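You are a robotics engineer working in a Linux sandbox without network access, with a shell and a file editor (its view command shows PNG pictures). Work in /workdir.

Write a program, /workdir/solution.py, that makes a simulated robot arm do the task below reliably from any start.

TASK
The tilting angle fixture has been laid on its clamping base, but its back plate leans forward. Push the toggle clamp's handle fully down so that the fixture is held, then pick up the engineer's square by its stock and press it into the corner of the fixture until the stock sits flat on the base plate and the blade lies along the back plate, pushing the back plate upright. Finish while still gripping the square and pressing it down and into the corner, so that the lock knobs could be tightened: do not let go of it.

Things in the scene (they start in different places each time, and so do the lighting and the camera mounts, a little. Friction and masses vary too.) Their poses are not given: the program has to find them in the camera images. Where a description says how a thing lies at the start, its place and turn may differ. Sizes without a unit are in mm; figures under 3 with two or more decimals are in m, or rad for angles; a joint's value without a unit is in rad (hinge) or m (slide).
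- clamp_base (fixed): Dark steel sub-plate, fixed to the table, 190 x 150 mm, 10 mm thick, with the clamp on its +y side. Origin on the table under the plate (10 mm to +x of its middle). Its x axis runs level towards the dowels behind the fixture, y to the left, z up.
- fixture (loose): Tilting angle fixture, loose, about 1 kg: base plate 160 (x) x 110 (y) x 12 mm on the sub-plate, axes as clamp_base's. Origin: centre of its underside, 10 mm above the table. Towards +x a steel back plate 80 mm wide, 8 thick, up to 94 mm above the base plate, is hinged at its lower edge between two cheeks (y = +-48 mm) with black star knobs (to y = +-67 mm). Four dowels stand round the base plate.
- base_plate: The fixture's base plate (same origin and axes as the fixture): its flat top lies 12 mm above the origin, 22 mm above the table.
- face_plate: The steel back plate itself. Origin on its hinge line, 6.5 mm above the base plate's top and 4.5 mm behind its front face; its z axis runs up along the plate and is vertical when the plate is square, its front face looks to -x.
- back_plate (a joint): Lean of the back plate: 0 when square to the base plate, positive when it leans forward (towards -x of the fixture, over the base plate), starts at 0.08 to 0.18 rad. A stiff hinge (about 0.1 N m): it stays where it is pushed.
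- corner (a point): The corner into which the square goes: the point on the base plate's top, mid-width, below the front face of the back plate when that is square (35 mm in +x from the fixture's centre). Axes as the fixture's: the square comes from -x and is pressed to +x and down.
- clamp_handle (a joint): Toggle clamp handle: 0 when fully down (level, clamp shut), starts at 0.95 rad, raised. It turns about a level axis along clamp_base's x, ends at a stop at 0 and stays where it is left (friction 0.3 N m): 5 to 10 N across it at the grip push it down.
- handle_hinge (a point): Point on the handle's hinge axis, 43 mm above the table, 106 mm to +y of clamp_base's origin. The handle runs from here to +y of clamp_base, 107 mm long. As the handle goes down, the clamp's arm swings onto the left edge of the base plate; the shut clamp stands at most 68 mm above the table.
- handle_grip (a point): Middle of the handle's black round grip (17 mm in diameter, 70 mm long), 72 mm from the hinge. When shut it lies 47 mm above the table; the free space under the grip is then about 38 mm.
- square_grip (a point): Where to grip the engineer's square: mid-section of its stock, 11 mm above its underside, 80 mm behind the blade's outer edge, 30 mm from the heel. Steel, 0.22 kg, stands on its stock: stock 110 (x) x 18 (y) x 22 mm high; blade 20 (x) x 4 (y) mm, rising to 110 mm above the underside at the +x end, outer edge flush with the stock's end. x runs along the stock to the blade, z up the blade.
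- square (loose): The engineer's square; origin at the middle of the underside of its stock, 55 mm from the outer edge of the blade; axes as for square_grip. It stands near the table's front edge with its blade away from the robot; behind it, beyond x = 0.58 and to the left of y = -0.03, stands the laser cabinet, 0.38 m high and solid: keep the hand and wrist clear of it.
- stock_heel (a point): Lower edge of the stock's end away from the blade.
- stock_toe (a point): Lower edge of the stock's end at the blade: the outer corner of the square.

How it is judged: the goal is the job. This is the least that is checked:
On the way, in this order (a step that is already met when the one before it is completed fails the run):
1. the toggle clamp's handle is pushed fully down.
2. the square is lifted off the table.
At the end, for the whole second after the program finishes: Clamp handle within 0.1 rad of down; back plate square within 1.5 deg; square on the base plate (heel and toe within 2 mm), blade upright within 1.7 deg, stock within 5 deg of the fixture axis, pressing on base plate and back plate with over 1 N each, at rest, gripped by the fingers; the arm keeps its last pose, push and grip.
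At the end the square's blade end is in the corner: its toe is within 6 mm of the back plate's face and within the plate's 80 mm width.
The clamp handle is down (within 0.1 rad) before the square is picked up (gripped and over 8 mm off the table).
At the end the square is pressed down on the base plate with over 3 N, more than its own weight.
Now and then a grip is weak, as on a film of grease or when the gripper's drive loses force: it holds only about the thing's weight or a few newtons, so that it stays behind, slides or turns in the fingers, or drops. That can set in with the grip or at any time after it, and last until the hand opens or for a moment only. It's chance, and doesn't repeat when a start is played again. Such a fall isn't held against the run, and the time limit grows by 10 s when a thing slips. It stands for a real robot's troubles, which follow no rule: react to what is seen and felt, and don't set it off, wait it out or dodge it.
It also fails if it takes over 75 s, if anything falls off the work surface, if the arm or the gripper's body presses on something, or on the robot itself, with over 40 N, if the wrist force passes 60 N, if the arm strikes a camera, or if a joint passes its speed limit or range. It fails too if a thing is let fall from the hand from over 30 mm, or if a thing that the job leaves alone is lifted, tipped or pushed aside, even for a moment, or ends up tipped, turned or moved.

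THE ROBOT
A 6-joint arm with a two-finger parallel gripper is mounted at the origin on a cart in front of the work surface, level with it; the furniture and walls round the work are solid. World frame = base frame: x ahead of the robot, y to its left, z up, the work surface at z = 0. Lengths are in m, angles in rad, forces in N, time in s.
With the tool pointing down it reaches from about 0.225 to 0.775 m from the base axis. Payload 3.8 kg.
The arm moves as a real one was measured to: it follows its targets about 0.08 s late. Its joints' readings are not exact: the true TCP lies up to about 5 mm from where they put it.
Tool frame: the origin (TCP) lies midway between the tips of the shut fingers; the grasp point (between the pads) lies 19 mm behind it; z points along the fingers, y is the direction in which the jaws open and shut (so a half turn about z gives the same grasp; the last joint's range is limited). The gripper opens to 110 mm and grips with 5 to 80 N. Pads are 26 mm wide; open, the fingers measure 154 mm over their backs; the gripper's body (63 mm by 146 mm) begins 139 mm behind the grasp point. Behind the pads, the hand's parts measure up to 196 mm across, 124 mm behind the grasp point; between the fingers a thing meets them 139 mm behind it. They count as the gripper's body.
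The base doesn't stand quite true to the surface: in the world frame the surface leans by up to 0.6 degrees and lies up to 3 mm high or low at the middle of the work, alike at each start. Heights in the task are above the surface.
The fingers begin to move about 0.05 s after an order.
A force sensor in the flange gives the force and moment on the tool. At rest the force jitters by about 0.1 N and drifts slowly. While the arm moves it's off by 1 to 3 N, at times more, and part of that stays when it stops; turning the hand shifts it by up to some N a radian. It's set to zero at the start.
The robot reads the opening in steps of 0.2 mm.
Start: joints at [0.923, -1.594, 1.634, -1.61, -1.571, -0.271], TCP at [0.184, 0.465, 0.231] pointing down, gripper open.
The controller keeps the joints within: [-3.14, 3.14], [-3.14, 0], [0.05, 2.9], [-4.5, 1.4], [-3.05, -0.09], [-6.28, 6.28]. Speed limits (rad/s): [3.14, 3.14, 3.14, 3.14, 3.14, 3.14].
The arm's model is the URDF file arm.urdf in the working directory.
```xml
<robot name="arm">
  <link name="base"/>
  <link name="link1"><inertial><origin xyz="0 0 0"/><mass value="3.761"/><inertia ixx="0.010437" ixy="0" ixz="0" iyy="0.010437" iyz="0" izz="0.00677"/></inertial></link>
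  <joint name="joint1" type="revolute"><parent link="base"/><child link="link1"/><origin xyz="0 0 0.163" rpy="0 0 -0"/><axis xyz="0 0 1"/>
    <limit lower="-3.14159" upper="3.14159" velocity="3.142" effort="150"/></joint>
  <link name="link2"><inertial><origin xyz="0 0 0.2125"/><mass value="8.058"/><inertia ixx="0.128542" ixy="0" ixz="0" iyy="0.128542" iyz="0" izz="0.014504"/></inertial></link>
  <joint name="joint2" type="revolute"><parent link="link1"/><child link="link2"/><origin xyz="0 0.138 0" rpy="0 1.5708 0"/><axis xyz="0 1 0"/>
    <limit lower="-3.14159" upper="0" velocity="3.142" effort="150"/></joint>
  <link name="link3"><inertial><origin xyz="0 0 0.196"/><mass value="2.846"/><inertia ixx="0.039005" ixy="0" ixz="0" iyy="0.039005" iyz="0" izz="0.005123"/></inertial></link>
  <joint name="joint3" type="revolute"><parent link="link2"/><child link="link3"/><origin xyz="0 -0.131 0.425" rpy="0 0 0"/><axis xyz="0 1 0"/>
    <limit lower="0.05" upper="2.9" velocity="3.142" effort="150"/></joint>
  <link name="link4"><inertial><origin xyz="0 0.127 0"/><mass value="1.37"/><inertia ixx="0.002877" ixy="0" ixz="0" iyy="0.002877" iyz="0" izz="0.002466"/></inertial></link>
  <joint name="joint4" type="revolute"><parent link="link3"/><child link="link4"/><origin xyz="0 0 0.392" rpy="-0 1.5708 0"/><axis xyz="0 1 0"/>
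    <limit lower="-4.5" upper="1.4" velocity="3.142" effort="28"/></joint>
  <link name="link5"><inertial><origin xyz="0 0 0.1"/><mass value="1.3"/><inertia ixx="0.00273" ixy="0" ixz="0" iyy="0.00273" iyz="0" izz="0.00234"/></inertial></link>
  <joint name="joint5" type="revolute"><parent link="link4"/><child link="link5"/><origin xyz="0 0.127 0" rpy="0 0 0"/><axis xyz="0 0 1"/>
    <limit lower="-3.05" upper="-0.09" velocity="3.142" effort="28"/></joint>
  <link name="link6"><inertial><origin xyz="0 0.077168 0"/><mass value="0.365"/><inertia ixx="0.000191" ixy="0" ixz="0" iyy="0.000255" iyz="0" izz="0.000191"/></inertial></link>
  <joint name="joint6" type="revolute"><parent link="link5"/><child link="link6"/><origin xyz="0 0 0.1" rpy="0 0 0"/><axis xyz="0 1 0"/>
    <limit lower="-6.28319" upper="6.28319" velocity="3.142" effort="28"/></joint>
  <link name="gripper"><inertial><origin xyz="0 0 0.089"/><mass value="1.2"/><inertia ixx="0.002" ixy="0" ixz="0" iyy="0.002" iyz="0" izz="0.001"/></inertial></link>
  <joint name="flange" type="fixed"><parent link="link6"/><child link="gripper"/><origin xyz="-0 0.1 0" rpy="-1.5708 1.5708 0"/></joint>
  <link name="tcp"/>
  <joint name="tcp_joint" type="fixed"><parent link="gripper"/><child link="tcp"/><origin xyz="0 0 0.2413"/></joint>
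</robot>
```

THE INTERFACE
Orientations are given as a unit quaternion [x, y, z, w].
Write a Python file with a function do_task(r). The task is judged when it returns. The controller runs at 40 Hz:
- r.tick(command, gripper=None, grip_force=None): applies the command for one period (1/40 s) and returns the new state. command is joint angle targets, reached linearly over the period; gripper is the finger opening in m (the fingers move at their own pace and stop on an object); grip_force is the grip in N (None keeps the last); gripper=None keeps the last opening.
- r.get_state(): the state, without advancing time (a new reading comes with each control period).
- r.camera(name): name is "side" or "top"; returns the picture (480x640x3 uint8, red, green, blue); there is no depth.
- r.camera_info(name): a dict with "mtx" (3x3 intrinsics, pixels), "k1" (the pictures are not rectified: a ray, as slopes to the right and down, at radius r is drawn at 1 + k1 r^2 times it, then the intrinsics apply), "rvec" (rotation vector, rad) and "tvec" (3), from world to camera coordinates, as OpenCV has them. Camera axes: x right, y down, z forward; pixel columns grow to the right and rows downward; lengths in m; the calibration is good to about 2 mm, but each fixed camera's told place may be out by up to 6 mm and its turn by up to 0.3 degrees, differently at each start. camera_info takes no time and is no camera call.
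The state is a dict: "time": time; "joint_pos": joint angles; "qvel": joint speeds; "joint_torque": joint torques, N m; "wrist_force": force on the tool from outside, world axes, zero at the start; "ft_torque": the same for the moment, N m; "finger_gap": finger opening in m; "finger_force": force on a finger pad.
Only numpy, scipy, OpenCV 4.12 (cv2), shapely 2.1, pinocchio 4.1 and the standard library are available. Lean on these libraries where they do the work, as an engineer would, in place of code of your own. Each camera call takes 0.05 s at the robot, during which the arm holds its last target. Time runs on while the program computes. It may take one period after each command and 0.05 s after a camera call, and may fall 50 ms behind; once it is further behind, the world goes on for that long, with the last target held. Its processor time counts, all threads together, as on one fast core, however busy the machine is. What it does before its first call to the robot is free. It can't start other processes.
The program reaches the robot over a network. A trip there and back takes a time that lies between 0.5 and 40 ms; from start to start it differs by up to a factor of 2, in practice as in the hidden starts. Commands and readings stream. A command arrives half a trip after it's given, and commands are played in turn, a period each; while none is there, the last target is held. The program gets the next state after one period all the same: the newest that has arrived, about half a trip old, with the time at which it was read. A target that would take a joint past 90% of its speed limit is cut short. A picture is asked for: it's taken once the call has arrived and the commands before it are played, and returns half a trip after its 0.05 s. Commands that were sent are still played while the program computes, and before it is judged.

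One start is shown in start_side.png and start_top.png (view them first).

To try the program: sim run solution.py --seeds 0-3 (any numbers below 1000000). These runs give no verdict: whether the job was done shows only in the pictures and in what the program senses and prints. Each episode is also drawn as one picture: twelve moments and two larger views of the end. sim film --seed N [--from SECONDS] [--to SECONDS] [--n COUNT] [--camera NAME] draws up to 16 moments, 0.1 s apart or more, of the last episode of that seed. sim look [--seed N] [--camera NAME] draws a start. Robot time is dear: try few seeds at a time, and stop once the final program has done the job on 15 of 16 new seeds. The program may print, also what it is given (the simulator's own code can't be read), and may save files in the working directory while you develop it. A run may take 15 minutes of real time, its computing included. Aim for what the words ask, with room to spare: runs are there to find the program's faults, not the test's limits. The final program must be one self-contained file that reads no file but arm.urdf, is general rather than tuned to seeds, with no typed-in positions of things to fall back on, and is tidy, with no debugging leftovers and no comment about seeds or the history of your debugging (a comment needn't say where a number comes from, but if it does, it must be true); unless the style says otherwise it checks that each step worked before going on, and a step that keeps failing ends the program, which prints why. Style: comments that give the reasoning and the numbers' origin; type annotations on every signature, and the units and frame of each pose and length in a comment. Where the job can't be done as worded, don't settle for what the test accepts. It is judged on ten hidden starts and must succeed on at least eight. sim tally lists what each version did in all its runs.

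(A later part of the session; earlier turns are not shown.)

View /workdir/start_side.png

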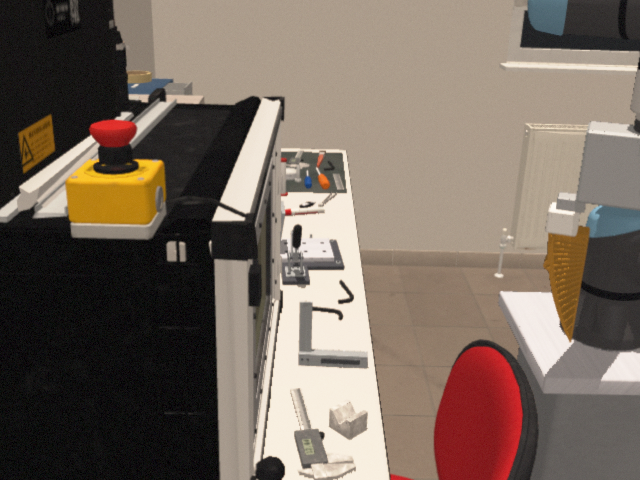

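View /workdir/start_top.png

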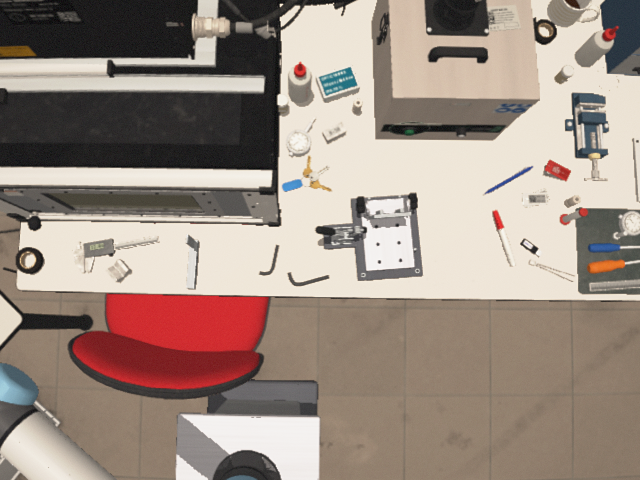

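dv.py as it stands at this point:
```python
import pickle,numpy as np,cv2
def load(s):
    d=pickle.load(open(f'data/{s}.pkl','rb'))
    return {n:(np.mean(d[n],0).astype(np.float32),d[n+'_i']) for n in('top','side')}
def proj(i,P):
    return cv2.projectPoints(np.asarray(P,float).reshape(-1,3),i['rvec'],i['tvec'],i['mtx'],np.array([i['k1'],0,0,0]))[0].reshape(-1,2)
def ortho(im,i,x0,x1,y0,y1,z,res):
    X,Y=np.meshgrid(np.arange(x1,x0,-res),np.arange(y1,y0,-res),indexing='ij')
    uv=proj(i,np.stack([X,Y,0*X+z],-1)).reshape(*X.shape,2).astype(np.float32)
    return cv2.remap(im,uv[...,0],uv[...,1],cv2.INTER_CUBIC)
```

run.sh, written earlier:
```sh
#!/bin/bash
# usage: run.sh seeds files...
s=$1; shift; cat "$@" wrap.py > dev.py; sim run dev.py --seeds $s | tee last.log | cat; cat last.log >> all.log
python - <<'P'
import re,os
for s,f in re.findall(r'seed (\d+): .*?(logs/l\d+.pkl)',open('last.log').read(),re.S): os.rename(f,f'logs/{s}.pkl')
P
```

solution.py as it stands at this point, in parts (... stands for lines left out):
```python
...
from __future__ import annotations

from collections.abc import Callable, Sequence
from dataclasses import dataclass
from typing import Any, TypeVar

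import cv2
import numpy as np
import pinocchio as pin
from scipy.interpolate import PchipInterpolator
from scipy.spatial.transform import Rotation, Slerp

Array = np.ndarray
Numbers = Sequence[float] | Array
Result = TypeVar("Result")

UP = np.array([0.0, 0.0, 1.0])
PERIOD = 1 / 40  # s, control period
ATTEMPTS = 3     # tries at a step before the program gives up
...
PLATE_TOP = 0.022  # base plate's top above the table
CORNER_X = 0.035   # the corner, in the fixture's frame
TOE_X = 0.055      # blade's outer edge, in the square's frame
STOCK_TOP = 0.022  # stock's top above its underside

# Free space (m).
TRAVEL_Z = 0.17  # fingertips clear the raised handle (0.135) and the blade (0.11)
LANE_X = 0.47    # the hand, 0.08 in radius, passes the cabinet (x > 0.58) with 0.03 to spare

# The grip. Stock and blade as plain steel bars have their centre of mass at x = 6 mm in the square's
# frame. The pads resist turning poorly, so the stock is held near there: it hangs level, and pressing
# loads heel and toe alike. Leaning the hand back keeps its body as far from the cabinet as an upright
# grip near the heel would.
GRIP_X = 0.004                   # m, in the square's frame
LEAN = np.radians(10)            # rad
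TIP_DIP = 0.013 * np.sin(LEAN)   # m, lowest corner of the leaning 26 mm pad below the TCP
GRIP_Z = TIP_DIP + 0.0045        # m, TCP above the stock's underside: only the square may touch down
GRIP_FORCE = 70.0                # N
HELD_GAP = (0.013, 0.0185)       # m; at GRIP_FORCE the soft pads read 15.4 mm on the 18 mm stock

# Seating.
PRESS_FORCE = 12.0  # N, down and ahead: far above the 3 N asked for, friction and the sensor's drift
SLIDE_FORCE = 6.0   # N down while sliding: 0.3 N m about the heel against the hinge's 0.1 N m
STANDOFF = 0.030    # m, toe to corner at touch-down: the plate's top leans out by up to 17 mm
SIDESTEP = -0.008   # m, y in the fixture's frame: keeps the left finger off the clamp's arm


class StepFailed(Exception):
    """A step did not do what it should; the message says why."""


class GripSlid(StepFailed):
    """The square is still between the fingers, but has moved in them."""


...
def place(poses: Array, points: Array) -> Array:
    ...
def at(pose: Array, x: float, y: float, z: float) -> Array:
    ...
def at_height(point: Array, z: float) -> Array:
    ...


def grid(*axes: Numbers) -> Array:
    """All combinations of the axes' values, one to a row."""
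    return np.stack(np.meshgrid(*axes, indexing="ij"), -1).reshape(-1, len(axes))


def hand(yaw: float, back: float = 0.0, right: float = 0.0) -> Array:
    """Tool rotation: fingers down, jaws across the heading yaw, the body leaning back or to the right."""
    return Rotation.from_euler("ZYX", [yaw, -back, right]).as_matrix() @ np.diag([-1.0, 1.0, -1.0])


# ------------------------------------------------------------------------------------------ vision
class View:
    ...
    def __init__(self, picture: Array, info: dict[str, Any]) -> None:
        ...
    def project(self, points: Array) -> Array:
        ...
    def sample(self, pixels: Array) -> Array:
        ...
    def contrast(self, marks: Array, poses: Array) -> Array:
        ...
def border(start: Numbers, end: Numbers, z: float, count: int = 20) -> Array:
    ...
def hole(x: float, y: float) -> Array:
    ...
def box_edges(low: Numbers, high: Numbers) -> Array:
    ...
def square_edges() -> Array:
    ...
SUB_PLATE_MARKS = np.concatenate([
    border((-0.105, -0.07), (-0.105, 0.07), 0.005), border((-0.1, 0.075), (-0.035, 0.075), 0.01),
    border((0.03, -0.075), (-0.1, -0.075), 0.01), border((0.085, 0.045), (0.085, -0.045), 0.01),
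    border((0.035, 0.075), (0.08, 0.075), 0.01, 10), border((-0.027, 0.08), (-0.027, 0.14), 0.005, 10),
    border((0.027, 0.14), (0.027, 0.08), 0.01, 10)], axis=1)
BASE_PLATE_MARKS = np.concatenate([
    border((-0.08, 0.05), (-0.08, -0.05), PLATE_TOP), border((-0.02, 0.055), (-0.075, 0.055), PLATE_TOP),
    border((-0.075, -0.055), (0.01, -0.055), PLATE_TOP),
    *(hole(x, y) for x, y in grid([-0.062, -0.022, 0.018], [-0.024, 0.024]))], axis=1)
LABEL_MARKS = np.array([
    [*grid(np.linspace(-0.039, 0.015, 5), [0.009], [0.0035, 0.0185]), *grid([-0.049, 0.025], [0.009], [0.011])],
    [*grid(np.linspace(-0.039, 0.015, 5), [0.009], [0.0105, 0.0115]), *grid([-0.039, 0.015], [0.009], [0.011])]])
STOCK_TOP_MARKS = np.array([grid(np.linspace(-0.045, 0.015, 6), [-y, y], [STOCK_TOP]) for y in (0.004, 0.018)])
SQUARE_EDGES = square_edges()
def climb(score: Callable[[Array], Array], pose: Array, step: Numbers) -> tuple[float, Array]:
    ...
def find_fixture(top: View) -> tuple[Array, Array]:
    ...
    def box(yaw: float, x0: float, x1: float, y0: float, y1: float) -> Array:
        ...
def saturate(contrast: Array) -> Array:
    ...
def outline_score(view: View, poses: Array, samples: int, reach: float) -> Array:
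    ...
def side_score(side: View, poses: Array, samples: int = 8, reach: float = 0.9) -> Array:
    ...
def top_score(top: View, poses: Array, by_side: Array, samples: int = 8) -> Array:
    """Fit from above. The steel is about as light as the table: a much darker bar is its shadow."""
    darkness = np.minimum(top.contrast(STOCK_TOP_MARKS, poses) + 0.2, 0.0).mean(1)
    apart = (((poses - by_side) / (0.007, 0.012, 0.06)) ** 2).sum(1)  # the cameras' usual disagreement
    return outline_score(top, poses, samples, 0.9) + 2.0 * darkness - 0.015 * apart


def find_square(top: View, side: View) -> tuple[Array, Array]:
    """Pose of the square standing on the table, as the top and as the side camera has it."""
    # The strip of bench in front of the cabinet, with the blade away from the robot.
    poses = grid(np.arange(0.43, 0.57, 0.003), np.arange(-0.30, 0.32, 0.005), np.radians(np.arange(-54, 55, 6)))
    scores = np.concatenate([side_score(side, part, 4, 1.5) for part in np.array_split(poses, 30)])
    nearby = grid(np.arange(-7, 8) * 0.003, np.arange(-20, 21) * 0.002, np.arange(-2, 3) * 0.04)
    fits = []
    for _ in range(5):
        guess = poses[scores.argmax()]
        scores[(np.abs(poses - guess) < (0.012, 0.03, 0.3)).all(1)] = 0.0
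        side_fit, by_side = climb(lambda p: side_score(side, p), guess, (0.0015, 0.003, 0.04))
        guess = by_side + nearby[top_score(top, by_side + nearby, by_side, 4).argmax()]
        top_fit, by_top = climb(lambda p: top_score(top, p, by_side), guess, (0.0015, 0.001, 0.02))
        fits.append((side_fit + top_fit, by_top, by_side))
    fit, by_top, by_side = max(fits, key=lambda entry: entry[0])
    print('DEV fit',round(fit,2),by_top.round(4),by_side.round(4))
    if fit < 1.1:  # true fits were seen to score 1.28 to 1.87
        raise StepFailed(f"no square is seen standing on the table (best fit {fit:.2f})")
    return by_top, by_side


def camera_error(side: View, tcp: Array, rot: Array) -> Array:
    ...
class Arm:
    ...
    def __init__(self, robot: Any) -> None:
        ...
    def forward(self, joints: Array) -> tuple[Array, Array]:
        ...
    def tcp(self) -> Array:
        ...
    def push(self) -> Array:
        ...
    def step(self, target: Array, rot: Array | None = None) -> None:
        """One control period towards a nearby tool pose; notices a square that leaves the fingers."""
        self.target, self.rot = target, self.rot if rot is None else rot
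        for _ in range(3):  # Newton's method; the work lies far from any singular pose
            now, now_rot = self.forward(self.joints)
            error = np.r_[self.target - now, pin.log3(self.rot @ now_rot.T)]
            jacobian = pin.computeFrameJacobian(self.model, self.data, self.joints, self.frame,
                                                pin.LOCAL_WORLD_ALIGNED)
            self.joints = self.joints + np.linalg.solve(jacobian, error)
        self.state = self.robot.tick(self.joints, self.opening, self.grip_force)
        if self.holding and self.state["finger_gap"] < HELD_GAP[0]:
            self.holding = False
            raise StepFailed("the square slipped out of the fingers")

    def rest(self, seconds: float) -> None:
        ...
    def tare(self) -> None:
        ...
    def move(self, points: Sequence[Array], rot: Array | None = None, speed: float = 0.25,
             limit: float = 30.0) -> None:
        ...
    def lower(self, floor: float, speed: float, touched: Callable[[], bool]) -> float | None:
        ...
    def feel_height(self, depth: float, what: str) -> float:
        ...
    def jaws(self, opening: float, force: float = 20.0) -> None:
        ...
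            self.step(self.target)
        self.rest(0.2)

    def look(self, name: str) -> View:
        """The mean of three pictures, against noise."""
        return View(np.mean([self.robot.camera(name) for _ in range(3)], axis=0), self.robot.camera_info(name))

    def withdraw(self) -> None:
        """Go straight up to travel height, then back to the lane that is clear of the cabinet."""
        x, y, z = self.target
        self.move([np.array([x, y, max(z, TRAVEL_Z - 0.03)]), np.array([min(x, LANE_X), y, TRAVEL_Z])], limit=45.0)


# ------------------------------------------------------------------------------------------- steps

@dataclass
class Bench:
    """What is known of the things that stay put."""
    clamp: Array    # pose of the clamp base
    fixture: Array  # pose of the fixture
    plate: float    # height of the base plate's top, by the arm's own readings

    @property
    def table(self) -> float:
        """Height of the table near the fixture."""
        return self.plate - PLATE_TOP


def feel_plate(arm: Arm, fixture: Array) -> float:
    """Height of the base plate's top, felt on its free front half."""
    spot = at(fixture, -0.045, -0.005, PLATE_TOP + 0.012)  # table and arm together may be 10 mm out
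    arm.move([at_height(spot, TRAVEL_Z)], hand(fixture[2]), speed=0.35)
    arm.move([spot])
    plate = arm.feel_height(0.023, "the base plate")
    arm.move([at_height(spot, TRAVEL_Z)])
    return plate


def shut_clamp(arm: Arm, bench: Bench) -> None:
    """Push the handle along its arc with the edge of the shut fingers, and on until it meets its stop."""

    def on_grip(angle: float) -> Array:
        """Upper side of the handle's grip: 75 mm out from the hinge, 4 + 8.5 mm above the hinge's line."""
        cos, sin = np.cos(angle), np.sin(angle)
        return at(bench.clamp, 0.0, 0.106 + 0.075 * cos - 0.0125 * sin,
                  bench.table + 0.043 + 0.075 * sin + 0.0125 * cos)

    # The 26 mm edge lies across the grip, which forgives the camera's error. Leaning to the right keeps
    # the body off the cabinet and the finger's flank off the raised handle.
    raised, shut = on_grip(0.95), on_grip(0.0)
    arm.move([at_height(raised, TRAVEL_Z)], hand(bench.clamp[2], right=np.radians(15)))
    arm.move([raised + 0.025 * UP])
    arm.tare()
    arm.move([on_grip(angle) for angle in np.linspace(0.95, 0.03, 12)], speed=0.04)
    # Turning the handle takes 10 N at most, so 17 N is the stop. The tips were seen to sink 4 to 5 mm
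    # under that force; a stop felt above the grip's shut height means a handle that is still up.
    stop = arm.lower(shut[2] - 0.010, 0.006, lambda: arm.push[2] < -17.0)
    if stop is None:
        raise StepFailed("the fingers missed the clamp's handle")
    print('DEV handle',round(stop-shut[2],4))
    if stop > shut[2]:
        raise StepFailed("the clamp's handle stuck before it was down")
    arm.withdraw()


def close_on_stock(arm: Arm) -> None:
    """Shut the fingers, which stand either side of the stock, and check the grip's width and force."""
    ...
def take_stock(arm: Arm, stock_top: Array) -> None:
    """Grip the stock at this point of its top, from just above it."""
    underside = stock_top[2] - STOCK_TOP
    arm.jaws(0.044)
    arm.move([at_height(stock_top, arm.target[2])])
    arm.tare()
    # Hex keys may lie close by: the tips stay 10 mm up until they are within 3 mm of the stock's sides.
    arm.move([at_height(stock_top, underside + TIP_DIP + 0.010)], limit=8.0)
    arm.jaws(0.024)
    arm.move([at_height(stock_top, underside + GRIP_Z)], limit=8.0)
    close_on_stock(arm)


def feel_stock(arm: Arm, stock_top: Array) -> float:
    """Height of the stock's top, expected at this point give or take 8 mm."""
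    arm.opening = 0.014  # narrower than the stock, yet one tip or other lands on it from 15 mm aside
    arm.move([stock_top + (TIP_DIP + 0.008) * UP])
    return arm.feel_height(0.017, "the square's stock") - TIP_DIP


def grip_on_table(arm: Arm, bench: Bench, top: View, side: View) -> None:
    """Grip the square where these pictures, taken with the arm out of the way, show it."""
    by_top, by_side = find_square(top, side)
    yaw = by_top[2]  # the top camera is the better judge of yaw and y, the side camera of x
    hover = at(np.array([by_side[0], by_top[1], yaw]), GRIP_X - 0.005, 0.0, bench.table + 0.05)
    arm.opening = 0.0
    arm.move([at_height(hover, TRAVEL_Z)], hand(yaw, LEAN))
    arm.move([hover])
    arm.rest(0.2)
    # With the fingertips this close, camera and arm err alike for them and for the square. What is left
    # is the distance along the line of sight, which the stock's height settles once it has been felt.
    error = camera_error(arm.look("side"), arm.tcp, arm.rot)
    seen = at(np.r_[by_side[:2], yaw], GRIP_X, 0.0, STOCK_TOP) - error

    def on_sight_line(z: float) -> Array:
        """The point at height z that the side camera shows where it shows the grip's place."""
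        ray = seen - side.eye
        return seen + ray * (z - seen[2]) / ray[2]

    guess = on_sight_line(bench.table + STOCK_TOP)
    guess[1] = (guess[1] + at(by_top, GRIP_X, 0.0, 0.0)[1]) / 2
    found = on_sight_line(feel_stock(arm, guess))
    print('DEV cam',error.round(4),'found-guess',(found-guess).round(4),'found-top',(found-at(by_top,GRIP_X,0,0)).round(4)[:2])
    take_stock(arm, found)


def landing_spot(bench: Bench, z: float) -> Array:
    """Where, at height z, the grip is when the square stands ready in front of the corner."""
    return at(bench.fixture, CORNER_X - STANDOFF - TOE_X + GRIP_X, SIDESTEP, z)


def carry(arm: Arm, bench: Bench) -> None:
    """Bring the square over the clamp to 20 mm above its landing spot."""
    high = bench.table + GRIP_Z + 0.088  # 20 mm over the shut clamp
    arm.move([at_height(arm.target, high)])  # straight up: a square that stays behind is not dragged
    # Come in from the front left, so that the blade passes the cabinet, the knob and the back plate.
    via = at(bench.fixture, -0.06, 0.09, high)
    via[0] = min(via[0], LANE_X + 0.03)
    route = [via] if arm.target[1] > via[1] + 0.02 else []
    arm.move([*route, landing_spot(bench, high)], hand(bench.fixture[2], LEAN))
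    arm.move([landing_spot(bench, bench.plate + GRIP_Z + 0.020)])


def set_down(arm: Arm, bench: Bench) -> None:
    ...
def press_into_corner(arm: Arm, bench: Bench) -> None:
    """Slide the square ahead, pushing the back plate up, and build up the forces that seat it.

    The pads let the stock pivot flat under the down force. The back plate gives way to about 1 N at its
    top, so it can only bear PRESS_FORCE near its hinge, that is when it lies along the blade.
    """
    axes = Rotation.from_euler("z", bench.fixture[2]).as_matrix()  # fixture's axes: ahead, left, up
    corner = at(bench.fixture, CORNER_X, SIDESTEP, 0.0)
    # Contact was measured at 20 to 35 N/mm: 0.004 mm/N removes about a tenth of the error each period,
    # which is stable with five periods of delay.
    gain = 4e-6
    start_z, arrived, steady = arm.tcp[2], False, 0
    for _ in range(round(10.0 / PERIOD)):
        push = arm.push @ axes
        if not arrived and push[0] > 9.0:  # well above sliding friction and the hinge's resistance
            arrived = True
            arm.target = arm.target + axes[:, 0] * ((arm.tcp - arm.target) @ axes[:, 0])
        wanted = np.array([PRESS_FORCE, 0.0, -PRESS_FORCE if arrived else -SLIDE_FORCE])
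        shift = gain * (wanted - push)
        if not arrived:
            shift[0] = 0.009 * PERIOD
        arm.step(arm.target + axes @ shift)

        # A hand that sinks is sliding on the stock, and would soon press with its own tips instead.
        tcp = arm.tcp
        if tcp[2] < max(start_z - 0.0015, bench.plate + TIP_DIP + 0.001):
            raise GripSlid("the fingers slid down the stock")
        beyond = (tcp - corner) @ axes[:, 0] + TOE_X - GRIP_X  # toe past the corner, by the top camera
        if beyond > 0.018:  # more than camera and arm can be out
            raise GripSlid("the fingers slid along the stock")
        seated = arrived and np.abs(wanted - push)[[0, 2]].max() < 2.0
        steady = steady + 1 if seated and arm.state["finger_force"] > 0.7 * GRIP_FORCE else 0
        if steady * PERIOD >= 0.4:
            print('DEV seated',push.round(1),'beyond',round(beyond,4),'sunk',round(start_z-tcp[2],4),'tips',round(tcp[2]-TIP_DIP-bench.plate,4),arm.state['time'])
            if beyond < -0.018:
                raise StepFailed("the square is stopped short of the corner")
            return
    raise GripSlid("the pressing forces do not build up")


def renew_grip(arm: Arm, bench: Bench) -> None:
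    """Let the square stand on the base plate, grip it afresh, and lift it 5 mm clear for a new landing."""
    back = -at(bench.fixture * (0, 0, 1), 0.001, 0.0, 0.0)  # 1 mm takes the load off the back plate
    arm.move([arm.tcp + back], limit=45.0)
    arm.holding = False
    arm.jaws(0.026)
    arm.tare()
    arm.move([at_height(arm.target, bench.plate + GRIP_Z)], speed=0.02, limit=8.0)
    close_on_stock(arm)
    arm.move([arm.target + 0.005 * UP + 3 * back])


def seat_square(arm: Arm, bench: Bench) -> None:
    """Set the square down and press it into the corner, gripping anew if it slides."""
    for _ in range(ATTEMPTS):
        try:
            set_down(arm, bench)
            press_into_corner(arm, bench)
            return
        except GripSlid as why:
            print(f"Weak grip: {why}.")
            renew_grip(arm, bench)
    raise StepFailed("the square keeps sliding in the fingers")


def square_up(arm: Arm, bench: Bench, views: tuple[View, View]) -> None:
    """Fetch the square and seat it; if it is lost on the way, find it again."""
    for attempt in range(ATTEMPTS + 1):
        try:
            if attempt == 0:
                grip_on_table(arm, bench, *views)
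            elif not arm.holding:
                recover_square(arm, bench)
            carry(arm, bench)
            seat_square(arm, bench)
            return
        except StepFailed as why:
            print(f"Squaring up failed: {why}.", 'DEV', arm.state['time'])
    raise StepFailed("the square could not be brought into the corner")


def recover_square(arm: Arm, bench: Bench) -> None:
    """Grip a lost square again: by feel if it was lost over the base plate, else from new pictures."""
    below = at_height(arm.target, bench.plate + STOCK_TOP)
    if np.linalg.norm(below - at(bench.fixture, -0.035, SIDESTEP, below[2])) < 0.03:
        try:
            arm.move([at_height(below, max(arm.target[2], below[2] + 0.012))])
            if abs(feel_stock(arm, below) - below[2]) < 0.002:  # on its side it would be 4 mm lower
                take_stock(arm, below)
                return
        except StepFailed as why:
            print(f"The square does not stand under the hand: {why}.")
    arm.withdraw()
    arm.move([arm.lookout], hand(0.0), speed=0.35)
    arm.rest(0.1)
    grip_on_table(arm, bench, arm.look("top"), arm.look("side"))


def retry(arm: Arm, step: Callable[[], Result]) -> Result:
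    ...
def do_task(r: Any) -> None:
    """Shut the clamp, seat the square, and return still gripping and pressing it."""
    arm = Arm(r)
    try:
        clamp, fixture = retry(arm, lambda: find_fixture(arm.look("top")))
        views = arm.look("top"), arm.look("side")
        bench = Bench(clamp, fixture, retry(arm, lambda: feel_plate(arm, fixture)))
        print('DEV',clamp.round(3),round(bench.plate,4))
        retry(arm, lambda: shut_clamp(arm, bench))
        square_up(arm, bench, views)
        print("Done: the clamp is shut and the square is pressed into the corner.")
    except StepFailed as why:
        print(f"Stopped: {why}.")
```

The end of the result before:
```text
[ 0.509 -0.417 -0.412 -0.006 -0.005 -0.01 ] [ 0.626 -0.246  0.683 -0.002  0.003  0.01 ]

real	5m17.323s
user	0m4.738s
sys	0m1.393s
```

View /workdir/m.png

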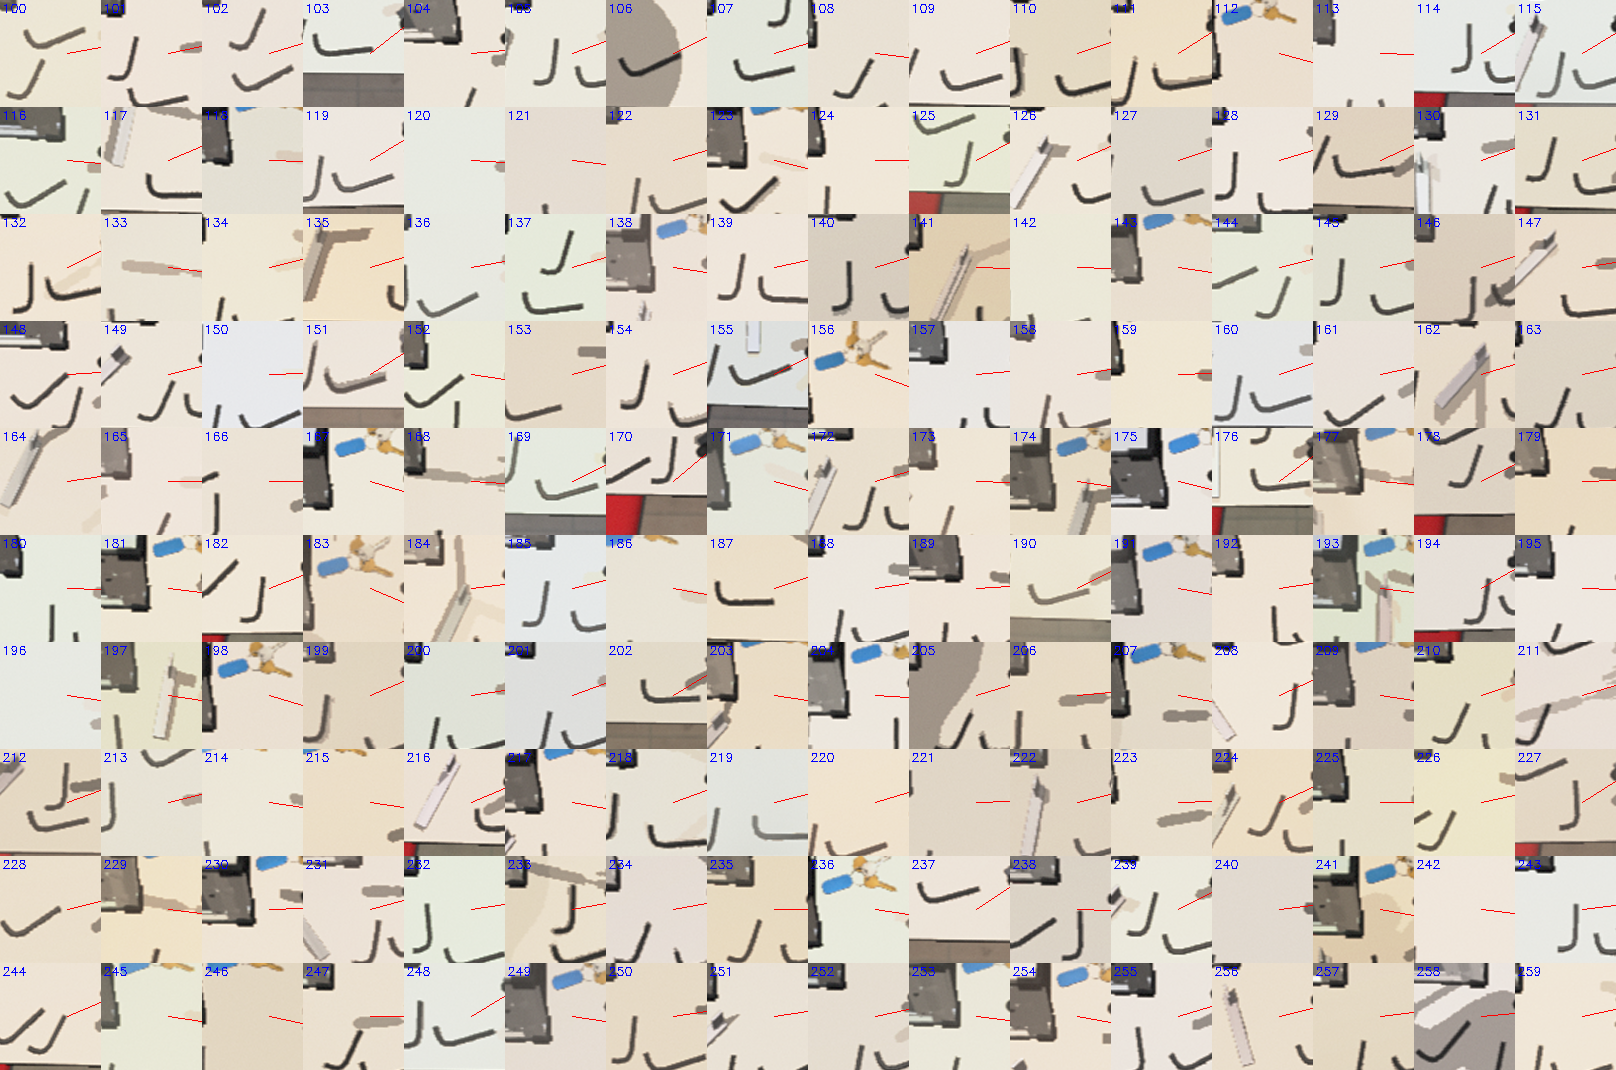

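```bash
cd /workdir; python - <<'E'
s=open('solution.py').read()
def rep(a,b):
    global s
    assert s.count(a)==1,(s.count(a),a)
    s=s.replace(a,b)
rep("import pinocchio as pin\n","import pinocchio as pin\nimport shapely\n")
rep('''LANE_X = 0.47    # the hand, 0.08 in radius, passes the cabinet (x > 0.58) with 0.03 to spare
''','''# The cabinet's near corner (x, y) as the top camera shows it: its trim stands out beyond the stated place.
CABINET_CORNER = (0.57, -0.06)
LANE_X = CABINET_CORNER[0] - 0.10  # here the hand, 0.08 in radius, passes the cabinet however it is turned
''')
rep('''HELD_GAP = (0.013, 0.0185)       # m; at GRIP_FORCE the soft pads read 15.4 mm on the 18 mm stock
''','''OPEN_GAP = 0.036                 # m, 9 mm either side of the stock
HELD_GAP = (0.013, 0.0185)       # m; at GRIP_FORCE the soft pads read 15.4 mm on the 18 mm stock
EMPTY_GAP = 0.008                # m; below this there is no stock between the pads
''')
rep('self.state["finger_gap"] < HELD_GAP[0]','self.state["finger_gap"] < EMPTY_GAP')
rep('''SIDESTEP = -0.008   # m, y in the fixture's frame: keeps the left finger off the clamp's arm
''','''SIDESTEP = -0.008   # m, y in the fixture's frame: keeps the left finger off the clamp's arm
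# Steel on steel was measured at 20 to 35 N/mm, the arm's give included. This gain removes about a tenth
# of a force error each period, which is stable with five periods of delay.
FORCE_GAIN = 4e-6   # m/N
''')
rep('''def hand(yaw''','''def footprint(pose: Array, x0: float, x1: float, y0: float, y1: float) -> shapely.Polygon:
    """World plan of a rectangle in the frame of the thing at the pose."""
    return shapely.Polygon(place(pose, np.array([[x0, y0, 0], [x1, y0, 0], [x1, y1, 0], [x0, y1, 0]]))[0, :, :2])


def hand(yaw''')
rep('''def find_square(top: View, side: View) -> tuple[Array, Array]:
    """Pose of the square standing on the table, as the top and as the side camera has it."""
''','''@dataclass
class Sighting:
    """The square standing on the table."""
    by_top: Array   # its pose as the top camera has it
    by_side: Array  # its pose as the side camera has it
    top: View       # the picture from above

    @property
    def pose(self) -> Array:
        """Best pose: the side camera is the better judge of x, the top camera of y and yaw."""
        return np.r_[self.by_side[0], self.by_top[1:]]


def find_square(top: View, side: View, clamp: Array) -> Sighting:
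    """Find the square standing on the table, anywhere but on the clamp base at this pose."""
''')
rep('''    scores = np.concatenate([side_score''','''    poses = poses[~shapely.contains_xy(footprint(clamp, -0.115, 0.095, -0.085, 0.155), poses[:, 0], poses[:, 1])]
    scores = np.concatenate([side_score''')
rep('''    return by_top, by_side
''','''    return Sighting(by_top, by_side, top)


def find_clutter(top: View, around: Array) -> Array:
    """World (x, y) of 2 mm cells within 0.16 m of a pose that show thin dark things, such as hex keys."""
    span = np.arange(-80, 81) * 0.002
    cells = grid(around[0] + span, around[1] + span, [0.003]).reshape(len(span), len(span), 3)
    plan = top.sample(top.project(cells)).mean(-1)
    thin = cv2.morphologyEx(plan, cv2.MORPH_BLACKHAT, np.ones((7, 7), np.uint8))  # shadows are over 14 mm wide
    return cells[thin > 0.4][:, :2]
''')
rep('''    def withdraw(self)''','''    def travel(self, point: Array, rot: Array) -> None:
        """From travel height to above a point; near the cabinet, along the lane with the turning done there."""
        goal = at_height(point, TRAVEL_Z)
        if self.target[1] > CABINET_CORNER[1] - 0.15 and goal[0] > LANE_X:
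            self.move([np.r_[LANE_X, goal[1:]]], rot, speed=0.35)
        self.move([goal], rot, speed=0.35)

    def withdraw(self)''')
rep("arm.move([at_height(spot, TRAVEL_Z)], hand(fixture[2]), speed=0.35)","arm.travel(spot, hand(fixture[2]))")
rep("arm.move([at_height(raised, TRAVEL_Z)], hand(bench.clamp[2], right=np.radians(15)))","arm.travel(raised, hand(bench.clamp[2], right=np.radians(15)))")
rep("arm.jaws(0.044)","arm.jaws(OPEN_GAP)")
a=s.index("def grip_on_table");b=s.index("def landing_spot")
s=s[:a]+'''def grip_on_table(arm: Arm, bench: Bench, square: Sighting, grip_x: float = GRIP_X) -> None:
    """Grip the sighted square at grip_x of its own frame."""
    yaw = square.pose[2]
    hover = at(square.pose, grip_x, 0.0, bench.table + 0.05)
    arm.opening = 0.0
    arm.travel(hover, hand(yaw, LEAN))
    arm.move([hover])
    arm.rest(0.2)
    # With the fingertips this close, camera and arm err alike for them and for the square. What is left
    # is the distance along the line of sight, which the stock's height settles once it has been felt.
    side = arm.look("side")
    error = camera_error(side, arm.tcp, arm.rot)
    seen = at(np.r_[square.by_side[:2], yaw], grip_x, 0.0, STOCK_TOP) - error

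    def on_sight_line(z: float) -> Array:
        """The point at height z that the side camera shows where it shows the grip's place."""
        ray = seen - side.eye
        return seen + ray * (z - seen[2]) / ray[2]

    guess = on_sight_line(bench.table + STOCK_TOP)
    guess[1] = (guess[1] + hover[1]) / 2
    found = on_sight_line(feel_stock(arm, guess))
    print('DEV cam',error.round(4),'found-guess',(found-guess).round(4),'found-hover',(found-hover).round(4)[:2])
    take_stock(arm, found)


def look_for_square(arm: Arm, bench: Bench) -> Sighting:
    """Take the arm out of the pictures and find the square."""
    arm.withdraw()
    arm.move([arm.lookout], hand(0.0), speed=0.35)
    arm.rest(0.1)
    return find_square(arm.look("top"), arm.look("side"), bench.clamp)


def room_at_cabinet(square: Array, grip_x: float) -> float:
    """Distance from the cabinet to the hand's body (63 x 146 mm, set back 28 mm by LEAN) at this grip."""
    body = footprint(square, grip_x - 0.075, grip_x + 0.004, -0.073, 0.073)
    return body.distance(shapely.box(*CABINET_CORNER, 1.0, 1.0))


def room_to_work(bench: Bench, square: Array) -> float:
    """Least clearance for shutting the handle and then picking up a square at this pose."""
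    handle = footprint(bench.clamp, -0.009, 0.009, 0.106, 0.213)
    stock = footprint(square, -TOE_X, TOE_X, -0.016, 0.016)  # wider by 7 mm for the finger on the handle
    # At the shut handle's height each finger is 26 mm thick and leans back 9 mm.
    reach = OPEN_GAP / 2 + 0.026
    fingers = footprint(square, GRIP_X - 0.022, GRIP_X + 0.013, -reach, reach)
    return min(handle.distance(stock), handle.distance(fingers), room_at_cabinet(square, GRIP_X))


def plan_slide(bench: Bench, square: Sighting) -> tuple[float, Array]:
    """Where to grip the square (x in its frame) beside the raised handle, and the world shift that frees it."""
    pose = square.pose
    raised = footprint(bench.clamp, -0.009, 0.009, 0.106, 0.178)
    reach = OPEN_GAP / 2 + 0.045  # at the raised handle's height each finger is 45 mm thick

    def room(grip_x: float) -> float:
        """Clearance at this grip; beyond 20 mm, nearness to the usual grip decides."""
        fingers = footprint(pose, grip_x - 0.040, grip_x + 0.008, -reach, reach)
        return min(fingers.distance(raised), room_at_cabinet(pose, grip_x), 0.02) - 0.01 * abs(grip_x - GRIP_X)

    grip_x = max(np.linspace(-0.040, 0.008, 13), key=room)
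    clutter = find_clutter(square.top, pose)

    def cost(shift: Array) -> float:
        """Length of the slide, with heavy charges for too little room at its end and for things in its way."""
        ends = [footprint(p, -0.062, 0.062, -0.022, 0.022) for p in (pose, pose + shift)]
        swept = shapely.convex_hull(shapely.union(*ends))
        lack = max(2 * MIN_ROOM - room_to_work(bench, pose + shift), 0.0)
        return np.linalg.norm(shift) + 20 * lack + 0.005 * shapely.contains_xy(swept, *clutter.T).sum()

    # Away from the clamp and not nearer the cabinet; behind the lane the heel would near the table's edge.
    shifts = grid(np.linspace(min(LANE_X - pose[0], 0.0), 0.0, 7), np.linspace(0.0, 0.09, 19), [0.0])
    return grip_x, min(shifts, key=cost)


def make_room(arm: Arm, bench: Bench, square: Sighting) -> Sighting:
    """Slide a square that stands in the handle's way aside. It stays on the table: the clamp comes first."""
    for _ in range(ATTEMPTS - 1):
        print('DEV room',round(room_to_work(bench, square.pose),4))
        if room_to_work(bench, square.pose) >= MIN_ROOM:
            return square
        grip_x, shift = plan_slide(bench, square)
        print(f"The square is in the way: sliding it {np.linalg.norm(shift) * 1000:.0f} mm aside.", 'DEV', grip_x, shift)
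        try:
            grip_on_table(arm, bench, square, grip_x)
            lowest, periods = arm.target[2] - 0.002, 60
            for share in np.diff((1 - np.cos(np.linspace(0, np.pi, periods))) / 2):
                target = arm.target + shift * share + UP * FORCE_GAIN * (-2.0 - arm.push[2])  # 2 N down
                arm.step(at_height(target, max(target[2], lowest)))
            arm.rest(0.15)
        except StepFailed as why:
            print(f"Sliding the square failed: {why}.")
        arm.holding = False
        arm.jaws(0.028)
        square = look_for_square(arm, bench)
    if room_to_work(bench, square.pose) <= 0.0:
        raise StepFailed("the square stays in the way of the clamp's handle")
    return square


'''+s[b:]
rep('''
# The grip. Stock''','''MIN_ROOM = 0.008  # planned clearances allow this much for the cameras' disagreement

# The grip. Stock''')
rep('''    corner = at(bench.fixture, CORNER_X, SIDESTEP, 0.0)
    # Contact was measured at 20 to 35 N/mm: 0.004 mm/N removes about a tenth of the error each period,
    # which is stable with five periods of delay.
    gain = 4e-6
''','')
rep("shift = gain *","shift = FORCE_GAIN *")
rep('''        beyond = (tcp - corner) @ axes[:, 0] + TOE_X - GRIP_X  # toe past the corner, by the top camera
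''','''        beyond = past_corner(bench, tcp)
''')
rep('''    axes = Rotation.from_euler("z", bench.fixture[2]).as_matrix()  # fixture's axes: ahead, left, up
''','''    axes = bench.axes
''')
rep('''        return self.plate - PLATE_TOP
''','''        return self.plate - PLATE_TOP

    @property
    def axes(self) -> Array:
        """The fixture's axes as columns: ahead (into the corner), left and up."""
        return Rotation.from_euler("z", self.fixture[2]).as_matrix()
''')
rep('''def carry(''','''def past_corner(bench: Bench, tcp: Array) -> float:
    """How far the toe of a square held at this TCP would be past the corner as the top camera has it."""
    return (tcp - at(bench.fixture, CORNER_X - TOE_X + GRIP_X, 0.0, 0.0)) @ bench.axes[:, 0]


def carry(''')
a=s.index("    back = -at(bench.fixture");b=s.index("def seat_square")
s=s[:a]+'''    back = -bench.axes[:, 0]
    arm.move([arm.tcp + 0.001 * back], limit=45.0)  # 1 mm takes the load off the back plate
    arm.holding = False
    arm.jaws(0.026)
    arm.tare()
    grip = arm.target + back * max(past_corner(bench, arm.target), 0.0)  # undo any sliding along the stock
    arm.move([at_height(grip, bench.plate + GRIP_Z)], speed=0.02, limit=8.0)
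    close_on_stock(arm)
    arm.move([arm.target + 0.005 * UP + 0.003 * back])


'''+s[b:]
rep("views: tuple[View, View]) -> None:","square: Sighting) -> None:")
rep("grip_on_table(arm, bench, *views)","grip_on_table(arm, bench, square)")
rep('''    arm.withdraw()
    arm.move([arm.lookout], hand(0.0), speed=0.35)
    arm.rest(0.1)
    grip_on_table(arm, bench, arm.look("top"), arm.look("side"))
''','''    grip_on_table(arm, bench, look_for_square(arm, bench))
''')
rep('''        views = arm.look("top"), arm.look("side")
''','''        square = retry(arm, lambda: find_square(arm.look("top"), arm.look("side"), clamp))
''')
rep('''        retry(arm, lambda: shut_clamp(arm, bench))
        square_up(arm, bench, views)''','''        square = make_room(arm, bench, square)
        retry(arm, lambda: shut_clamp(arm, bench))
        square_up(arm, bench, square)''')
open('solution.py','w').write(s)
E
cat > t4.py <<'E'
from dv import *; import solution as S
ims=[]
for s in range(24):
    D=load(s);v=S.View(*D['top']);sd=S.View(*D['side']);c,f=S.find_fixture(v);q=S.find_square(v,sd,c);b=S.Bench(c,f,.027)
    print(s,round(S.room_to_work(b,q.pose),3),S.plan_slide(b,q))
    cl=S.find_clutter(v,q.pose);o=D['top'][0].astype(np.uint8).copy()
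    for u in v.project(np.c_[cl,np.full(len(cl),.003)]).round().astype(int): o[u[1],u[0]]=(0,255,0)
    u=v.project(np.r_[q.pose[:2],0]).astype(int);ims.append(cv2.resize(o[u[1]-60:u[1]+45,u[0]-70:u[0]+70],None,fx=2,fy=2))
cv2.imwrite('m.png',np.vstack([np.hstack(ims[i:i+6]) for i in range(0,24,6)])[...,::-1])
E
python t4.py | grep -v DEV; ./run.sh 9,197,193 solution.py | grep -v -e logs/ -e printed
```

View /workdir/m.png

```text
0 0.08 (np.float64(0.003999999999999997), array([0., 0., 0.]))
1 0.07 (np.float64(0.003999999999999997), array([0., 0., 0.]))
2 0.021 (np.float64(0.003999999999999997), array([0., 0., 0.]))
3 0.036 (np.float64(0.003999999999999997), array([0., 0., 0.]))
4 0.023 (np.float64(0.003999999999999997), array([0., 0., 0.]))
5 0.053 (np.float64(0.003999999999999997), array([0., 0., 0.]))
6 0.057 (np.float64(0.003999999999999997), array([0., 0., 0.]))
7 0.039 (np.float64(0.003999999999999997), array([0., 0., 0.]))
8 0.05 (np.float64(0.003999999999999997), array([0., 0., 0.]))
9 0.0 (np.float64(-0.028), array([-0.03958083,  0.025     ,  0.        ]))
10 0.055 (np.float64(0.003999999999999997), array([0., 0., 0.]))
11 0.03 (np.float64(0.003999999999999997), array([0., 0., 0.]))
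12 0.052 (np.float64(0.003999999999999997), array([0., 0., 0.]))
13 0.071 (np.float64(0.003999999999999997), array([0., 0., 0.]))
14 0.038 (np.float64(0.003999999999999997), array([0., 0., 0.]))
15 0.074 (np.float64(0.003999999999999997), array([0., 0., 0.]))
16 0.018 (np.float64(0.0), array([0., 0., 0.]))
17 0.02 (np.float64(0.0), array([0., 0., 0.]))
18 0.054 (np.float64(0.003999999999999997), array([0., 0., 0.]))
19 0.025 (np.float64(0.003999999999999997), array([0., 0., 0.]))
20 0.038 (np.float64(0.003999999999999997), array([0., 0., 0.]))
21 0.069 (np.float64(0.003999999999999997), array([0., 0., 0.]))
22 0.077 (np.float64(0.003999999999999997), array([0., 0., 0.]))
23 0.062 (np.float64(0.003999999999999997), array([0., 0., 0.]))
seed 9: ran (48.4 s, 2.9 s of it while the program computed)
  peaks (forces smoothed over 0.04 s; joint_speed as a share of its limit): {'wrist_N': 17.33, 'joint_speed': 0.73}
    DEV fit 1.5 [ 0.5281 -0.1007 -0.2519] [ 0.5295 -0.0773 -0.2369]
    DEV [ 0.56  -0.34   0.211] 0.027
    DEV room 0.0
    The square is in the way: sliding it 47 mm aside. DEV -0.028 [-0.0396557  0.025      0.       ]
    DEV tips 0.97
    DEV cam [ 0.0048  0.0045 -0.0101] found-guess [-0.0001 -0.0006 -0.0024] found-hover [-0.0052  0.0036]
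    DEV fit 1.44 [ 0.488  -0.0731 -0.2726] [ 0.4912 -0.0522 -0.2729]
    DEV room 0.0173
    DEV handle -0.0058
    DEV tips 0.97
    DEV cam [ 0.0048  0.0042 -0.0095] found-guess [-0.0002 -0.0015 -0.0026] found-hover [-0.0053  0.0023]
    Poor grip (17.3 mm, 6 N): opening again.
    DEV landed -0.0008 42.575
    DEV seated [ 10.9  -0.7 -12.3] beyond -0.0081 sunk -0.0001 tips 0.0038 47.05
    Done: the clamp is shut and the square is pressed into the corner.
seed 197: ran (47.46 s, 2.71 s of it while the program computed)
  peaks (forces smoothed over 0.04 s; joint_speed as a share of its limit): {'wrist_N': 17.22, 'joint_speed': 0.68}
    DEV fit 1.53 [ 0.5532 -0.1067 -0.1653] [ 0.5607 -0.1195 -0.2227]
    DEV [ 0.54  -0.324 -0.106] 0.0266
    DEV room 0.0
    The square is in the way: sliding it 57 mm aside. DEV -0.036000000000000004 [-0.04537478  0.035       0.        ]
    DEV tips 0.98
    DEV cam [ 0.0023 -0.0015  0.0035] found-guess [-0.0001 -0.0002 -0.0014] found-hover [-0.002   0.0025]
    DEV fit 1.43 [ 0.5059 -0.0705 -0.1652] [ 0.5162 -0.0826 -0.1502]
    DEV room 0.0175
    DEV handle -0.0048
    DEV tips 0.98
    DEV cam [ 0.0027 -0.0016  0.0038] found-guess [-0.0001 -0.0003 -0.0018] found-hover [-0.0024  0.0029]
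    DEV landed -0.0011 40.9333
    DEV seated [ 10.8  -0.8 -12.7] beyond 0.0056 sunk -0.0005 tips 0.0039 46.1083
    Done: the clamp is shut and the square is pressed into the corner.
seed 193: ran (47.71 s, 2.94 s of it while the program computed)
  peaks (forces smoothed over 0.04 s; joint_speed as a share of its limit): {'wrist_N': 17.92, 'joint_speed': 0.68}
    DEV fit 1.49 [ 0.5589 -0.1052  0.0517] [ 0.5632 -0.1147  0.0368]
    DEV [ 0.593 -0.306 -0.071] 0.0272
    DEV room 0.0
    The square is in the way: sliding it 61 mm aside. DEV -0.016 [-0.04657928  0.04        0.        ]
    DEV tips 0.98
    DEV cam [ 0.0004 -0.0018  0.0044] found-guess [ 0.0001  0.0023 -0.0018] found-hover [-0.0007  0.0082]
    DEV fit 1.56 [ 0.5115 -0.0648  0.0074] [ 0.5134 -0.0738  0.025 ]
    DEV room 0.0325
    DEV handle -0.0041
    DEV tips 0.98
    DEV cam [ 0.0009 -0.0019  0.0047] found-guess [-0.      0.0016 -0.0024] found-hover [-0.0008  0.0078]
    DEV landed -0.001 41.6083
    DEV seated [ 10.6  -0.9 -12.4] beyond 0.0015 sunk -0.0004 tips 0.004 46.3583
    Done: the clamp is shut and the square is pressed into the corner.
seed 9 drawn, picture: /workdir/pics/film_45_9.png
seed 193 drawn, picture: /workdir/pics/film_45_193.png
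seed 197 drawn, picture: /workdir/pics/film_45_197.png
3 run
```

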